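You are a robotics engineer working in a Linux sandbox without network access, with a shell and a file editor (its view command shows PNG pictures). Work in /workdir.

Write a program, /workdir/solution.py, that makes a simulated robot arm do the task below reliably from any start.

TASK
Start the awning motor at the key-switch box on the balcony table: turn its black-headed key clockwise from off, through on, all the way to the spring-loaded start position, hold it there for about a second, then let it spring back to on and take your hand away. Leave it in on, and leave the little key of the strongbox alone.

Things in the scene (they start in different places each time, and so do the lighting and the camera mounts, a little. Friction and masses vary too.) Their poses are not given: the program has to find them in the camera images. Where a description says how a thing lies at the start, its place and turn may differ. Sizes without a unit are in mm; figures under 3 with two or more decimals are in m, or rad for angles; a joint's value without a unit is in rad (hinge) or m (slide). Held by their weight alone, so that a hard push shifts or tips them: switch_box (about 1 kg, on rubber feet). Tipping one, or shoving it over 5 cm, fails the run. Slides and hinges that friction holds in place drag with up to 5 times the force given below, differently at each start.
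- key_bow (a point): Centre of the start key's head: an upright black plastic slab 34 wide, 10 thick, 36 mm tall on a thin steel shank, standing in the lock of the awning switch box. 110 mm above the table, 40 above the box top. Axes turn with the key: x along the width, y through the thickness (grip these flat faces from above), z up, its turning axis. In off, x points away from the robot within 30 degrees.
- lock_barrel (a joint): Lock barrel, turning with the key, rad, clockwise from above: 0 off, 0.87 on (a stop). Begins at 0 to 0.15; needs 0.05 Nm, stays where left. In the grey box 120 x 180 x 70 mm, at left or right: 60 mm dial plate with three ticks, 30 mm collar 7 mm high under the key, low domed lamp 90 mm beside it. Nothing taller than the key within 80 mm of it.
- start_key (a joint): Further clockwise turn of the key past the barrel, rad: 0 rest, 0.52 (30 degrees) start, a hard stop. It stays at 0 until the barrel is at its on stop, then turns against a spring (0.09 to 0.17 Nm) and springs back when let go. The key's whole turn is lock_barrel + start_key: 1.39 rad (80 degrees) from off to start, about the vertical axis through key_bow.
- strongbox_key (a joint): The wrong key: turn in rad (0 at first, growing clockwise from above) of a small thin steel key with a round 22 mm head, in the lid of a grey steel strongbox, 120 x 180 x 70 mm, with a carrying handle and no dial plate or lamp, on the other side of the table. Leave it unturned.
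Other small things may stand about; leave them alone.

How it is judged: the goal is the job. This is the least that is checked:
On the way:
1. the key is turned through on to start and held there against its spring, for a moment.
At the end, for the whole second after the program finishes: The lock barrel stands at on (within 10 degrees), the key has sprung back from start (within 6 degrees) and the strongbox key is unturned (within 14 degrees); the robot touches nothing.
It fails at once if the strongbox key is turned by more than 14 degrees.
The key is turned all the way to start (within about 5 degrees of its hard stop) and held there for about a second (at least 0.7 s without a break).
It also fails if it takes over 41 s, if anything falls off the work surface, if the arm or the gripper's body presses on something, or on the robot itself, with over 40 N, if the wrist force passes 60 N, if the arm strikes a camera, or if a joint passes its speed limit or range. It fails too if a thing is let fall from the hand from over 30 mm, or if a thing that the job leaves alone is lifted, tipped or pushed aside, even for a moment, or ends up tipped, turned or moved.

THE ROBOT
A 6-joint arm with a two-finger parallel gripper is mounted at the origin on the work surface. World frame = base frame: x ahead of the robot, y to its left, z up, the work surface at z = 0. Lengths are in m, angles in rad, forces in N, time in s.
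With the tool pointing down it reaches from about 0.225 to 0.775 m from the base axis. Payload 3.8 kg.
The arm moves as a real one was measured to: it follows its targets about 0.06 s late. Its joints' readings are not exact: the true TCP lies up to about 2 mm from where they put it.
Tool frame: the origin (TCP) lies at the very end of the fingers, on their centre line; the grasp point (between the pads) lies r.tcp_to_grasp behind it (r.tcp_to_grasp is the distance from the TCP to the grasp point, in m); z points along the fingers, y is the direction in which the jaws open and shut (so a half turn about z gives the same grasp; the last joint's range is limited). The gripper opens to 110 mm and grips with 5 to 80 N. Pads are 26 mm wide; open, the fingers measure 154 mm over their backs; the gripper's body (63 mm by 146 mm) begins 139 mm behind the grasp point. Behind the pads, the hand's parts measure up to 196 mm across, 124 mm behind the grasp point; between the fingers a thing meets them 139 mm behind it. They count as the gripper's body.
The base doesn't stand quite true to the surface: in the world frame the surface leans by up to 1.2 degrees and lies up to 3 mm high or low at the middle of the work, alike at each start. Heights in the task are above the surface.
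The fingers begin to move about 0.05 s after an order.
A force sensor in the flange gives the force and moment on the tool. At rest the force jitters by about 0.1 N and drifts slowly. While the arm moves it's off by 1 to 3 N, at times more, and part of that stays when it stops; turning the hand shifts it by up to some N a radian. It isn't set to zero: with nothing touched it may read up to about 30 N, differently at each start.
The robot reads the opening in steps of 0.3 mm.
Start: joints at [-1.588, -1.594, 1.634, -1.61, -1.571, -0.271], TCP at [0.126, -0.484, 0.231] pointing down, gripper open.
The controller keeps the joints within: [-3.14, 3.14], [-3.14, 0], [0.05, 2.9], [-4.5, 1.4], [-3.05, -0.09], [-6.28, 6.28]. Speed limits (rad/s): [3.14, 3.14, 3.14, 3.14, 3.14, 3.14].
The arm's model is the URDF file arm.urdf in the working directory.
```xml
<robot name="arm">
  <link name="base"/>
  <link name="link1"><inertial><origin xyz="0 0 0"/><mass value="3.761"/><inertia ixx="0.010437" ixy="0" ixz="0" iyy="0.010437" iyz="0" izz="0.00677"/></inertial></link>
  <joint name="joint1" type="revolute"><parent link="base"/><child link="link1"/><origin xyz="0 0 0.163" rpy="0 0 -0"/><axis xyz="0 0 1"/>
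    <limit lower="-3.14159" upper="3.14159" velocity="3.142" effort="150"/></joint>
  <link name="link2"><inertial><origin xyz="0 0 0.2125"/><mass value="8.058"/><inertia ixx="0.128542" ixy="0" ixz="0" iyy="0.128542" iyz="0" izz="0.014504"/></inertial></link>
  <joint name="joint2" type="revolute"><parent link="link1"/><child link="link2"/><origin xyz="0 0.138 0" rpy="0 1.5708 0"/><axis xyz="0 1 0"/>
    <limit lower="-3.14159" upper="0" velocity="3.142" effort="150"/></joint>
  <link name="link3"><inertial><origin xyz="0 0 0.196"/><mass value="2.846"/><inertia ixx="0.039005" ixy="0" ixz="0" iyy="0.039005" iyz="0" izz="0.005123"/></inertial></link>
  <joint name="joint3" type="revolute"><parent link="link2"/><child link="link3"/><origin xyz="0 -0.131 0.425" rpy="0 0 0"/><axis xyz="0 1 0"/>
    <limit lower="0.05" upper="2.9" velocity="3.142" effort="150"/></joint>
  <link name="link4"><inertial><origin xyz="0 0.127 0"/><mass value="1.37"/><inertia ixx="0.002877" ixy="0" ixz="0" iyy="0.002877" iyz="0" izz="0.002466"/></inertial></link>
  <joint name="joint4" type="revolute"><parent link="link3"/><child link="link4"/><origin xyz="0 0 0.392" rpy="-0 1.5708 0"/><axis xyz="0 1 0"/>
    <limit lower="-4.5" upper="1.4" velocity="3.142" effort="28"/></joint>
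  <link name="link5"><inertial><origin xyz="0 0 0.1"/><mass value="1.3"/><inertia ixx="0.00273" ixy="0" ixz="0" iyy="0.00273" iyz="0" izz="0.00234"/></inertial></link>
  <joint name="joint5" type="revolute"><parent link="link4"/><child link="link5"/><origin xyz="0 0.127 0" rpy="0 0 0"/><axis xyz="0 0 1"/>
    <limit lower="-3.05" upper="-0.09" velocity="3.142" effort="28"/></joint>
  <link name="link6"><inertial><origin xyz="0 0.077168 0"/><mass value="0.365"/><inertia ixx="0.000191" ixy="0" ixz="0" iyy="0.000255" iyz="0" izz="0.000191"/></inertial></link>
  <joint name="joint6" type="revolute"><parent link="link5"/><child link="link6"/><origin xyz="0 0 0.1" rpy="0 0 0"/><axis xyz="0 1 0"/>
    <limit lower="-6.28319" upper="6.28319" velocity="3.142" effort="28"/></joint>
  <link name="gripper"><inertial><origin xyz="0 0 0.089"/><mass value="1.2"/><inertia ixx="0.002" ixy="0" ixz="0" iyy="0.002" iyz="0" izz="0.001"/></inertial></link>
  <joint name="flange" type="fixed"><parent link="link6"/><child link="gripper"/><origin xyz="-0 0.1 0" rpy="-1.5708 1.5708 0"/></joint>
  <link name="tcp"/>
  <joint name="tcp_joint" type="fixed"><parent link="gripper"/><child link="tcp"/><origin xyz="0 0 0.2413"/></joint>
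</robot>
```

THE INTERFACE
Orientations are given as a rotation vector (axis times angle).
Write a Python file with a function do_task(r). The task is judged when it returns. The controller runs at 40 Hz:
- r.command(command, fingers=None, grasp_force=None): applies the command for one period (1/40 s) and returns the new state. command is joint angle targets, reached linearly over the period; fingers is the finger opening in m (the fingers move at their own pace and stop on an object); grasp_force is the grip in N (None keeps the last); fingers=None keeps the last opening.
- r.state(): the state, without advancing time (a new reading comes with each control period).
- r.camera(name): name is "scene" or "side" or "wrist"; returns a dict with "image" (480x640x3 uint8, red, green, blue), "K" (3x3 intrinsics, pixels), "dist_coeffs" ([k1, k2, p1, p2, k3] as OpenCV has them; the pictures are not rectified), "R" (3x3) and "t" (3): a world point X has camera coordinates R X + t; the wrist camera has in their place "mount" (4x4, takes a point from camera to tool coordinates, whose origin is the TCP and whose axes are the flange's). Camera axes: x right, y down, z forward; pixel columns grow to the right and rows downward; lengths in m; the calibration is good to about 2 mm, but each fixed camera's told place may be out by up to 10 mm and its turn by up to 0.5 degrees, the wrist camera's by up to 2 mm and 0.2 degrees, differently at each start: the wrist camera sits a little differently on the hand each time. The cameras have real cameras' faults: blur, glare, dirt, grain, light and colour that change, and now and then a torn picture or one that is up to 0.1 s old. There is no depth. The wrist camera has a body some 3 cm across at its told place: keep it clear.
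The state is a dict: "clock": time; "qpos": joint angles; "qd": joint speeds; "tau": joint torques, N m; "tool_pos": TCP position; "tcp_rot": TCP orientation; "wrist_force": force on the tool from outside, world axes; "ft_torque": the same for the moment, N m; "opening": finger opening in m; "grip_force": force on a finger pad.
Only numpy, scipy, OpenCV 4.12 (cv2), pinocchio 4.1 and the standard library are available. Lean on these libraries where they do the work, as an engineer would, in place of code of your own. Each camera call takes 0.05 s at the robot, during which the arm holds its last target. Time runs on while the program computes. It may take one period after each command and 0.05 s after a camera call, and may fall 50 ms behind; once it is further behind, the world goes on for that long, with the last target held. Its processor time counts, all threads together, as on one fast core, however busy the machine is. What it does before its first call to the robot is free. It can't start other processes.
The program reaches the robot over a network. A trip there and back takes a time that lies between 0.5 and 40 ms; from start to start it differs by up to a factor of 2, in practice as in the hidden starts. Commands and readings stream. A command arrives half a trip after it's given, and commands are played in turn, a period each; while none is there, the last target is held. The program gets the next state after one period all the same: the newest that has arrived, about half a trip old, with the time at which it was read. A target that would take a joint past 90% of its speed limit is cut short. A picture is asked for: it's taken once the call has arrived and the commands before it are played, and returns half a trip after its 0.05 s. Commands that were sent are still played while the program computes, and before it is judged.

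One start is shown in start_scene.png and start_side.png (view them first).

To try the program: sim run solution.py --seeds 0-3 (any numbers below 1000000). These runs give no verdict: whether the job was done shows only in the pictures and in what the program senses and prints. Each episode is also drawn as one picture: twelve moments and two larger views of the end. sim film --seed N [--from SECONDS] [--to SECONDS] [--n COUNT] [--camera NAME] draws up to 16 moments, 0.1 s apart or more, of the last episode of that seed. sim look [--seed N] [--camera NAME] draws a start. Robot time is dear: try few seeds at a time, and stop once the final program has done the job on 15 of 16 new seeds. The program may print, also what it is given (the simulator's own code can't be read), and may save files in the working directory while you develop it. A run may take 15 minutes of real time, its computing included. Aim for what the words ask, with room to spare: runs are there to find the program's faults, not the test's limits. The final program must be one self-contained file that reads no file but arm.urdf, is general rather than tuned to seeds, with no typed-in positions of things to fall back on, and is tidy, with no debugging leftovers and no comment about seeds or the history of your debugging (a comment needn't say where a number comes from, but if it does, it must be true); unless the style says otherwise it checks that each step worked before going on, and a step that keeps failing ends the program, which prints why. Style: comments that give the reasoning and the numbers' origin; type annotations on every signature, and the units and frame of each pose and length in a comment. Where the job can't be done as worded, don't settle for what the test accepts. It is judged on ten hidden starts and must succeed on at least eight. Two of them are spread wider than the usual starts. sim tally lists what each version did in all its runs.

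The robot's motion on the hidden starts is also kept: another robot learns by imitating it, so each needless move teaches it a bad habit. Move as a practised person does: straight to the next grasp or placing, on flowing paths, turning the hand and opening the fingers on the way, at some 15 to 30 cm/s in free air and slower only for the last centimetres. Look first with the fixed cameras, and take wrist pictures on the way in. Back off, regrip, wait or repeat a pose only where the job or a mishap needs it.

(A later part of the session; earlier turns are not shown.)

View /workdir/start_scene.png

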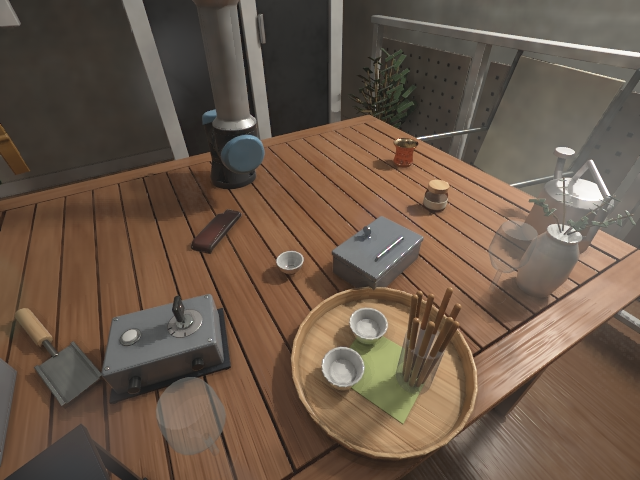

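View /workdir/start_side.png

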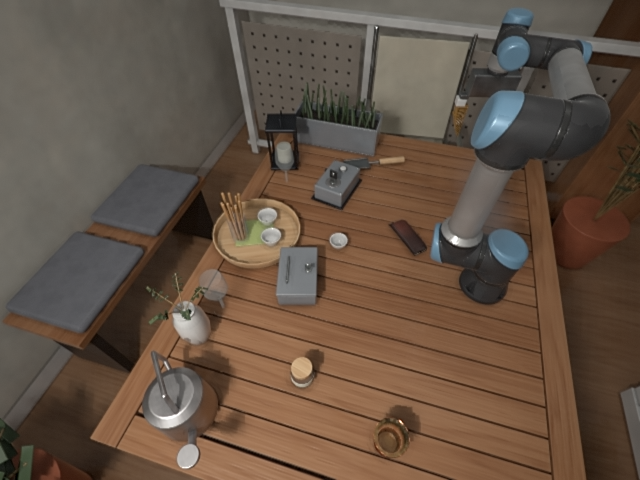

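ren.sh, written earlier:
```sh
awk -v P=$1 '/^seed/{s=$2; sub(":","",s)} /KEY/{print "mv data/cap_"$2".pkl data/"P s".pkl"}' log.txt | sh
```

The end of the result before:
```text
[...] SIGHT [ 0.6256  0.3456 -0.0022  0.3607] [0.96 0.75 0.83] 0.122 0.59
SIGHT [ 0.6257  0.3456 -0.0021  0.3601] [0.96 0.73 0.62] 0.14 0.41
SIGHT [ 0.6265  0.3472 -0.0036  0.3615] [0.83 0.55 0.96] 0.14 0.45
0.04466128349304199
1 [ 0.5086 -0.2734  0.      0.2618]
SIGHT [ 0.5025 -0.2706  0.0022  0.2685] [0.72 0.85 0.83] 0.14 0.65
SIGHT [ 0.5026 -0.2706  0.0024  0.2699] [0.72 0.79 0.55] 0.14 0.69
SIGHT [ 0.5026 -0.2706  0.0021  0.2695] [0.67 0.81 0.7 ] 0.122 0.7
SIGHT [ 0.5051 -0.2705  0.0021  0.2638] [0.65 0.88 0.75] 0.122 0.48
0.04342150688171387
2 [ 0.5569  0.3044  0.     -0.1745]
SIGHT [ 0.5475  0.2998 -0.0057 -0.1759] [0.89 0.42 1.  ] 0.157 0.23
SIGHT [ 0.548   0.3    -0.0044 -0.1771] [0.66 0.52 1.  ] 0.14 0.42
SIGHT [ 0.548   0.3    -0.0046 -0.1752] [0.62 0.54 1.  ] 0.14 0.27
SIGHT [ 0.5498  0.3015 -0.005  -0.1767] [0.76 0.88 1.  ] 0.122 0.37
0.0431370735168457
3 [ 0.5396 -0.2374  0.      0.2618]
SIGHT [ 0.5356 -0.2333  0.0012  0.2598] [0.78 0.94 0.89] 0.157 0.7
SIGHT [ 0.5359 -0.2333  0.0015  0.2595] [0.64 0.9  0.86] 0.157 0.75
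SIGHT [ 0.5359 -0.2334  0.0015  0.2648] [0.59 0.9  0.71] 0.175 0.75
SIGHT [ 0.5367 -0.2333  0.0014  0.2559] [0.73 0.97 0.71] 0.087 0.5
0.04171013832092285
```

```bash
cd /workdir; cat > wrap.txt <<'E'

import pickle as _p, time as _t
_do=do_task
class _R:
    def __init__(s,r): s.r=r; s.log=[]; s.shots=[]; s.tcp_to_grasp=r.tcp_to_grasp
    def state(s): return s.r.state()
    def command(s,q,fingers=None,grasp_force=None):
        st=s.r.command(q,fingers=fingers,grasp_force=grasp_force); s.log.append((np.array(q),fingers,st)); return st
    def camera(s,n):
        c=s.r.camera(n); s.shots.append((n,c,s.r.state())); return c
def do_task(r):
    R=_R(r)
    try: _do(R)
    finally:
        k=int(_t.time()*1e6); _p.dump((R.log,R.shots),open(f'/workdir/data/cap_{k}.pkl','wb')); print('KEY',k)
E
cat > go.sh <<'E'
cat solution.py wrap.txt > dev.py; sim run dev.py --seeds $1 > log.txt; sh ren.sh r; grep -v KEY log.txt
E
cat > trace.py <<'E'
import pickle,sys,numpy as np
from scipy.spatial.transform import Rotation as Rot
np.set_printoptions(suppress=True,linewidth=200)
log,shots=pickle.load(open(f'data/r{sys.argv[1]}.pkl','rb'))
i0=[i for i,l in enumerate(log) if l[1] is not None and l[1]<0.0235][0]
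def R(s): return Rot.from_rotvec(s['tcp_rot']).as_matrix()
b=np.mean([np.array([s['wrist_force'],s['ft_torque']])@R(s) for _,_,s in log[i0:i0+3]],0); p0=log[i0+3][2]['tool_pos']
for q,f,s in log[i0-6::int(sys.argv[2])]:
    w=np.array([s['wrist_force'],s['ft_torque']])-b@R(s).T
    print(f"{s['clock']:.2f} q6c {q[5]:.3f} q6 {s['qpos'][5]:.3f} yaw {np.arctan2(-R(s)[1,0],-R(s)[0,0]):.3f}",((s['tool_pos']-p0)*1e3).round(1),w[0].round(1),w[1].round(2),f"{s['opening']*1e3:.1f} {s['grip_force']:.0f}")
E
sh go.sh 0-1; python3 trace.py 1 2
cat > ov.py <<'E'
import pickle,sys,cv2,numpy as np,solution as S
def draw(v,sg,g):
    pose=sg.pose if sg else g
    c=v.project(S.to_world(pose,np.array([0,-.04,.07]))).astype(int); x0,y0=max(c[0]-150,0),max(c[1]-130,0)
    im=np.zeros((260,300,3),np.uint8); cr=v.image[y0:y0+260,x0:x0+300,::-1].astype(np.uint8); im[:cr.shape[0],:cr.shape[1]]=cr
    im=cv2.resize(im,None,fx=2,fy=2,interpolation=cv2.INTER_CUBIC)
    f=lambda P:tuple(((v.project(P)-[x0,y0]+.5)*2-.5).round().astype(int).tolist())
    if sg:
        for p in S.to_world(pose,S.OUTLINE): cv2.circle(im,f(p),1,(0,0,255),-1)
        for a in(-1,1):
          for b in(-1,1): cv2.circle(im,f(S.to_world(pose,S.yaw_matrix(-sg.turn)@[a*.017,b*.005,.124])),1,(0,255,0),-1)
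    return im
if __name__=='__main__':
    ims=[]
    for s in range(4):
        d=pickle.load(open(f'data/e{s}.pkl','rb')); g=S.rank_boxes([S.fixed_view(c) for c in d['cams']])[0][1]
        v=S.wrist_view(*d['w'][2]); ims.append(draw(v,S.sight_box(v,g),g))
    cv2.imwrite('pics/r.png',np.vstack([np.hstack(ims[:2]),np.hstack(ims[2:])]))
E
python3 ov.py
```

View /workdir/pics/r.png

```text
seed 0: ran (11.07 s, 0.12 s of it while the program computed)
  peaks (forces smoothed over 0.04 s; joint_speed as a share of its limit): {'wrist_N': 3.74, 'joint_speed': 0.41}
  printed:
    RANK [(1.61, [0.622, 0.349, 0.0, 0.349]), (0.49, [0.737, 0.598, 0.0, 1.047]), (0.45, [0.521, -0.17, 0.0, 0.175]), (0.41, [0.751, 0.429, 0.0, 1.047])]
    SIGHT [ 0.6258  0.3458 -0.0021  0.36  ] [0.92 0.67 0.67] 0.122 0.3
    T 4.5167
    take True 5.8417
    turn True 8.5417
    SIGHT [ 0.6272  0.3478 -0.0034  0.3436] [0.79 0.43 1.  ] 0.873 0.63
seed 1: ran (9.12 s, 0.12 s of it while the program computed)
  peaks (forces smoothed over 0.04 s; joint_speed as a share of its limit): {'wrist_N': 3.74, 'joint_speed': 0.41}
  printed:
    RANK [(2.28, [0.509, -0.273, 0.0, 0.262]), (0.5, [0.65, 0.315, 0.0, -0.262])]
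    SIGHT [ 0.503  -0.2703  0.0024  0.2674] [0.86 0.81 0.75] 0.122 0.75
    T 2.6
    take True 3.875
    turn True 6.6
    SIGHT [ 0.5048 -0.2697  0.002   0.2613] [0.81 0.88 0.79] 0.873 0.61
seed 0 drawn, picture: /workdir/pics/film_30_0.png
seed 1 drawn, picture: /workdir/pics/film_30_1.png
2 run
3.38 q6c -0.875 q6 -0.875 yaw 0.145 [-0.2  0.2  3.7] [-0.7 -0.1 -1. ] [0.   0.01 0.01] 32.6 0
3.42 q6c -0.875 q6 -0.875 yaw 0.145 [-0.1  0.1  1.3] [-0.2  0.3 -0.6] [ 0.01  0.   -0.01] 30.5 0
3.48 q6c -0.875 q6 -0.875 yaw 0.145 [-0.1  0.1  0.2] [-0.1 -0.2 -0.3] [ 0.02  0.02 -0.  ] 28.4 0
3.52 q6c -0.875 q6 -0.875 yaw 0.145 [-0.1  0.1 -0.1] [-0.2 -0.1 -0. ] [-0.  0. -0.] 26.0 0
3.58 q6c -0.875 q6 -0.875 yaw 0.145 [-0.  0. -0.] [ 0.1 -0.1  0. ] [-0.    0.01 -0.  ] 24.3 0
3.62 q6c -0.875 q6 -0.875 yaw 0.145 [0. 0. 0.] [-0.1 -0.  -0. ] [ 0.01 -0.01 -0.  ] 20.7 0
3.67 q6c -0.875 q6 -0.875 yaw 0.145 [ 0.  -0.   0.1] [-0.2 -0.2  0.1] [0. 0. 0.] 16.9 0
3.73 q6c -0.875 q6 -0.875 yaw 0.145 [ 0.  -0.   0.1] [-0.   0.1 -0.1] [ 0.01 -0.01 -0.  ] 14.5 0
3.77 q6c -0.875 q6 -0.875 yaw 0.145 [ 0.  -0.1  0.1] [ 0.4 -3.3 -1.1] [-1.19 -0.22 -0.  ] 12.1 2
3.83 q6c -0.875 q6 -0.875 yaw 0.145 [ 0.  -0.5  0.2] [ 0.3 -3.  -2.5] [-1.11 -0.22 -0.  ] 10.1 2
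3.88 q6c -0.875 q6 -0.875 yaw 0.145 [ 0.  -0.4  0.1] [ 0.  -1.7 -1.1] [-0.79 -0.13  0.01] 8.3 33
3.92 q6c -0.875 q6 -0.875 yaw 0.145 [ 0.1 -0.5  0.1] [ 0.  -2.  -0.8] [-0.74 -0.11  0.02] 8.0 40
3.98 q6c -0.869 q6 -0.875 yaw 0.144 [ 0.  -0.5  0.1] [-0.3 -1.6 -0.9] [-0.71 -0.13  0.05] 8.0 40
4.03 q6c -0.855 q6 -0.871 yaw 0.141 [ 0.1 -0.5  0.1] [-0.8 -1.8 -1.1] [-0.68 -0.14  0.09] 8.0 40
4.08 q6c -0.829 q6 -0.860 yaw 0.129 [ 0.1 -0.5  0.1] [-0.2 -1.2 -1.3] [-0.66 -0.14  0.11] 8.0 40
4.12 q6c -0.790 q6 -0.838 yaw 0.108 [ 0.1 -0.5  0.1] [-0.2 -2.  -1. ] [-0.61 -0.14  0.12] 8.0 40
4.17 q6c -0.740 q6 -0.805 yaw 0.074 [ 0.1 -0.5  0.1] [ 0.2 -1.6 -0.5] [-0.55 -0.14  0.13] 8.0 40
4.22 q6c -0.681 q6 -0.759 yaw 0.029 [ 0.1 -0.5  0.1] [ 0.4 -1.7 -1. ] [-0.48 -0.14  0.13] 8.0 40
4.28 q6c -0.617 q6 -0.704 yaw -0.027 [ 0.1 -0.5  0.1] [ 0.6 -1.1 -0.5] [-0.38 -0.13  0.15] 8.0 40
4.33 q6c -0.552 q6 -0.642 yaw -0.088 [ 0.1 -0.5  0.1] [ 0.1 -1.1 -0.3] [-0.31 -0.13  0.15] 8.0 40
4.38 q6c -0.487 q6 -0.578 yaw -0.152 [ 0.1 -0.5  0.1] [ 0.8 -1.1  0.3] [-0.26 -0.12  0.16] 8.0 40
4.42 q6c -0.423 q6 -0.514 yaw -0.217 [ 0.1 -0.5  0.1] [ 0.6 -2.1  0.3] [-0.21 -0.12  0.17] 8.0 40
4.47 q6c -0.358 q6 -0.449 yaw -0.282 [ 0.1 -0.5  0.1] [ 0.7 -1.2  0.1] [-0.15 -0.11  0.16] 8.0 40
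4.53 q6c -0.293 q6 -0.384 yaw -0.346 [ 0.1 -0.5  0.1] [ 1.7 -0.4 -0. ] [-0.06 -0.11  0.16] 8.0 40
4.58 q6c -0.228 q6 -0.320 yaw -0.411 [ 0.1 -0.5  0.1] [ 1.8 -0.9  0.8] [ 0.01 -0.09  0.15] 8.0 40
4.62 q6c -0.164 q6 -0.255 yaw -0.476 [ 0.1 -0.4  0.1] [ 1.7 -1.2  0.4] [ 0.07 -0.07  0.17] 8.0 40
4.67 q6c -0.099 q6 -0.190 yaw -0.540 [ 0.2 -0.4  0.1] [ 1.1 -1.4  0.1] [ 0.15 -0.04  0.16] 8.0 40
4.72 q6c -0.034 q6 -0.125 yaw -0.605 [ 0.2 -0.4  0.1] [ 1.2 -0.9  0.8] [ 0.25 -0.01  0.15] 8.0 40
4.78 q6c 0.031 q6 -0.061 yaw -0.670 [ 0.2 -0.4  0.1] [ 1.2 -0.7  1.2] [0.33 0.   0.15] 8.0 40
4.83 q6c 0.095 q6 0.004 yaw -0.735 [ 0.2 -0.4  0.1] [ 1.3 -0.4  0.6] [ 0.39 -0.02  0.16] 8.0 40
4.88 q6c 0.158 q6 0.069 yaw -0.799 [ 0.3 -0.4  0.1] [ 1.5 -0.8  1.1] [ 0.41 -0.03  0.15] 8.0 40
4.92 q6c 0.215 q6 0.132 yaw -0.863 [ 0.3 -0.4  0.1] [ 0.9 -0.9  0.2] [ 0.44 -0.03  0.16] 8.0 40
4.97 q6c 0.262 q6 0.191 yaw -0.921 [ 0.3 -0.4  0.1] [ 1.1 -1.4  1.1] [ 0.5  -0.04  0.14] 8.0 40
5.03 q6c 0.300 q6 0.242 yaw -0.972 [ 0.3 -0.4  0.1] [ 1.2 -1.1  0.9] [ 0.53 -0.03  0.15] 8.0 40
5.08 q6c 0.327 q6 0.284 yaw -1.014 [ 0.3 -0.4  0.1] [ 0.8 -0.9  0.8] [ 0.58 -0.05  0.16] 8.0 40
5.12 q6c 0.345 q6 0.315 yaw -1.045 [ 0.4 -0.4  0.1] [ 1.6 -1.1  1.5] [ 0.61 -0.02  0.15] 8.0 40
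5.17 q6c 0.357 q6 0.337 yaw -1.067 [ 0.4 -0.4  0.1] [ 1.  -1.1  1.2] [ 0.61 -0.02  0.16] 8.0 40
5.22 q6c 0.367 q6 0.351 yaw -1.082 [ 0.4 -0.4  0.1] [ 1.3 -0.6  1.2] [0.64 0.02 0.16] 8.0 40
5.28 q6c 0.377 q6 0.363 yaw -1.093 [ 0.4 -0.4  0.1] [ 1.4 -0.8  1.3] [0.68 0.05 0.16] 8.0 40
5.33 q6c 0.387 q6 0.373 yaw -1.103 [ 0.4 -0.4  0.1] [ 0.7 -0.9  1.5] [0.68 0.05 0.17] 8.0 40
5.38 q6c 0.397 q6 0.383 yaw -1.113 [ 0.4 -0.4  0.1] [ 0.8 -1.1  0.9] [0.71 0.07 0.17] 8.0 40
5.42 q6c 0.407 q6 0.393 yaw -1.123 [ 0.4 -0.4  0.1] [ 0.8 -1.2  1.1] [0.73 0.06 0.18] 8.0 40
5.47 q6c 0.417 q6 0.403 yaw -1.133 [ 0.4 -0.4  0.1] [ 0.6 -1.   1.2] [0.73 0.09 0.16] 8.0 40
5.53 q6c 0.427 q6 0.413 yaw -1.143 [ 0.4 -0.4  0.1] [ 1.  -1.1  1.5] [0.73 0.13 0.22] 8.3 40
5.58 q6c 0.437 q6 0.423 yaw -1.153 [ 0.4 -0.4  0.1] [ 0.8 -1.1  1.3] [0.72 0.15 0.33] 8.3 40
5.62 q6c 0.442 q6 0.433 yaw -1.163 [ 0.4 -0.4  0.1] [ 0.1 -0.8  1.4] [0.74 0.2  0.45] 8.3 40
5.67 q6c 0.442 q6 0.440 yaw -1.170 [ 0.4 -0.4  0.1] [ 1.3 -1.5  0.8] [ 0.46 -0.09  0.48] 8.6 40
5.72 q6c 0.442 q6 0.441 yaw -1.172 [ 0.5 -0.5  0.1] [ 1.1 -2.   0.6] [ 0.42 -0.07  0.47] 8.6 40
5.78 q6c 0.442 q6 0.442 yaw -1.172 [ 0.5 -0.5  0.1] [ 0.7 -1.5  0.9] [ 0.49 -0.01  0.5 ] 8.6 40
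5.83 q6c 0.442 q6 0.442 yaw -1.172 [ 0.5 -0.6  0.1] [ 0.9 -2.   1.2] [0.56 0.06 0.49] 8.6 40
5.88 q6c 0.442 q6 0.442 yaw -1.172 [ 0.5 -0.6  0.1] [ 0.5 -1.6  1.1] [0.61 0.1  0.49] 8.6 40
5.92 q6c 0.442 q6 0.442 yaw -1.172 [ 0.5 -0.6  0.1] [ 0.4 -1.3  1.1] [0.66 0.14 0.5 ] 8.6 40
5.97 q6c 0.442 q6 0.442 yaw -1.172 [ 0.5 -0.6  0.1] [ 0.2 -1.1  1.4] [0.69 0.17 0.49] 8.6 40
6.03 q6c 0.442 q6 0.442 yaw -1.172 [ 0.5 -0.6  0.1] [ 0.2 -1.2  1.1] [0.7  0.18 0.5 ] 8.6 40
6.08 q6c 0.442 q6 0.442 yaw -1.172 [ 0.5 -0.6  0.1] [ 0.2 -1.1  1.5] [0.71 0.17 0.5 ] 8.6 40
6.12 q6c 0.442 q6 0.442 yaw -1.172 [ 0.5 -0.6  0.1] [ 0.5 -1.1  1.4] [0.72 0.17 0.49] 8.6 40
6.17 q6c 0.442 q6 0.441 yaw -1.172 [ 0.5 -0.6  0.1] [ 0.2 -1.   1.4] [0.72 0.18 0.49] 8.6 40
6.22 q6c 0.442 q6 0.441 yaw -1.172 [ 0.5 -0.6  0.1] [ 0.5 -0.9  1.4] [0.73 0.19 0.5 ] 8.6 40
6.28 q6c 0.442 q6 0.441 yaw -1.172 [ 0.5 -0.6  0.1] [ 0.3 -1.1  1.7] [0.74 0.19 0.5 ] 8.6 40
6.33 q6c 0.442 q6 0.441 yaw -1.172 [ 0.5 -0.6  0.1] [ 0.5 -1.   1.5] [0.73 0.18 0.5 ] 8.6 40
6.38 q6c 0.442 q6 0.441 yaw -1.172 [ 0.5 -0.6  0.1] [ 0.1 -0.8  1.6] [0.73 0.18 0.5 ] 8.6 40
6.42 q6c 0.442 q6 0.441 yaw -1.172 [ 0.5 -0.6  0.1] [ 0.5 -0.8  1.7] [0.75 0.18 0.48] 8.6 40
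6.47 q6c 0.442 q6 0.441 yaw -1.172 [ 0.5 -0.6  0.1] [ 0.5 -0.8  1.7] [0.76 0.21 0.49] 8.6 40
6.53 q6c 0.442 q6 0.441 yaw -1.172 [ 0.5 -0.6  0.1] [ 0.4 -1.2  1.4] [0.75 0.2  0.49] 8.6 40
6.58 q6c 0.442 q6 0.441 yaw -1.172 [ 0.5 -0.6  0.1] [-0.1 -0.8  1.7] [0.77 0.19 0.49] 8.6 40
6.62 q6c 0.442 q6 0.441 yaw -1.172 [ 0.5 -0.6  0.1] [ 0.3 -0.5  1.7] [0.76 0.2  0.48] 8.6 40
6.67 q6c 0.442 q6 0.441 yaw -1.172 [ 0.5 -0.6  0.1] [ 0.4 -1.   1.3] [0.85 0.14 0.32] 8.9 26
6.72 q6c 0.442 q6 0.442 yaw -1.172 [ 0.6 -0.6  0.1] [ 0.7 -2.3  0.5] [ 0.54 -0.    0.13] 11.0 4
6.78 q6c 0.442 q6 0.442 yaw -1.172 [ 0.6 -0.7  0.1] [ 1.  -2.7  0.4] [ 0.41 -0.05  0.11] 14.2 3
6.83 q6c 0.442 q6 0.442 yaw -1.172 [ 0.5 -0.8  0. ] [ 1.  -2.8  0.5] [ 0.37 -0.08  0.09] 18.1 2
6.88 q6c 0.442 q6 0.442 yaw -1.172 [ 0.5 -0.8  0. ] [ 0.8 -2.6  0.2] [ 0.36 -0.04  0.07] 21.9 2
6.92 q6c 0.442 q6 0.442 yaw -1.172 [ 0.5 -0.8  0. ] [ 0.9 -3.1 -0. ] [ 0.18 -0.05 -0.  ] 26.0 0
6.97 q6c 0.442 q6 0.442 yaw -1.173 [ 0.5 -0.9  0.1] [ 0.7 -4.   0.3] [-0.03 -0.01 -0.01] 29.9 0
7.03 q6c 0.442 q6 0.442 yaw -1.173 [ 0.5 -1.   0.1] [ 0.8 -3.8  0.3] [-0.03 -0.03 -0.01] 34.0 0
7.08 q6c 0.442 q6 0.442 yaw -1.173 [ 0.4 -0.9  0.3] [ 1.  -3.9 -0. ] [-0.03 -0.01 -0.01] 46.8 0
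7.12 q6c 0.442 q6 0.442 yaw -1.173 [ 0.4 -0.9  1.3] [ 0.8 -3.8 -0.4] [-0.03 -0.01 -0.01] 55.4 0
7.17 q6c 0.442 q6 0.442 yaw -1.173 [ 0.3 -0.8  3.6] [ 0.7 -3.7 -1.7] [-0.03 -0.01 -0.  ] 58.3 0
7.22 q6c 0.442 q6 0.442 yaw -1.173 [ 0.3 -0.8  7.7] [ 1.1 -4.5 -2.1] [-0.02 -0.01 -0.01] 59.5 0
7.28 q6c 0.442 q6 0.442 yaw -1.173 [ 0.3 -0.8 13.8] [ 1.4 -4.6 -1.9] [-0.02 -0.01 -0.01] 59.8 0
7.33 q6c 0.442 q6 0.442 yaw -1.173 [ 0.3 -0.8 21.7] [ 0.7 -4.5 -1.1] [-0.02 -0.01 -0.01] 59.8 0
7.38 q6c 0.442 q6 0.442 yaw -1.173 [ 0.4 -0.9 30.9] [ 0.7 -4.2 -0.6] [-0.03 -0.01 -0.02] 60.1 0
7.42 q6c 0.442 q6 0.442 yaw -1.173 [ 0.5 -0.9 40.8] [ 0.7 -4.2 -0.4] [-0.03 -0.01 -0.  ] 60.1 0
7.47 q6c 0.442 q6 0.442 yaw -1.173 [ 0.5 -1.  50.7] [ 1.2 -4.   1. ] [-0.03 -0.01  0.  ] 60.1 0
7.53 q6c 0.442 q6 0.442 yaw -1.173 [ 0.6 -1.1 59.8] [ 0.5 -4.4  0.2] [-0.03 -0.01 -0.01] 60.1 0
7.58 q6c 0.442 q6 0.442 yaw -1.173 [ 0.7 -1.1 67.5] [ 0.9 -4.2  1. ] [-0.02 -0.01 -0.01] 60.1 0
7.62 q6c 0.442 q6 0.442 yaw -1.173 [ 0.7 -1.2 73.4] [ 1.1 -4.   0.5] [-0.04 -0.02 -0.02] 60.1 0
7.67 q6c 0.442 q6 0.442 yaw -1.173 [ 0.7 -1.2 77.3] [ 1.4 -4.4  0.8] [-0.02 -0.02 -0.01] 60.1 0
7.72 q6c 0.442 q6 0.442 yaw -1.173 [ 0.7 -1.1 79.4] [ 1.5 -4.1  0.7] [-0.03 -0.02 -0.01] 60.1 0
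SIGHT [ 0.6257  0.3456 -0.0021  0.3601] [0.96 0.73 0.62] 0.14 0.41
SIGHT [ 0.5026 -0.2706  0.0021  0.2695] [0.67 0.81 0.7 ] 0.122 0.7
SIGHT [ 0.548   0.3    -0.0046 -0.1752] [0.62 0.54 1.  ] 0.14 0.27
SIGHT [ 0.5359 -0.2334  0.0015  0.2648] [0.59 0.9  0.71] 0.175 0.75
```

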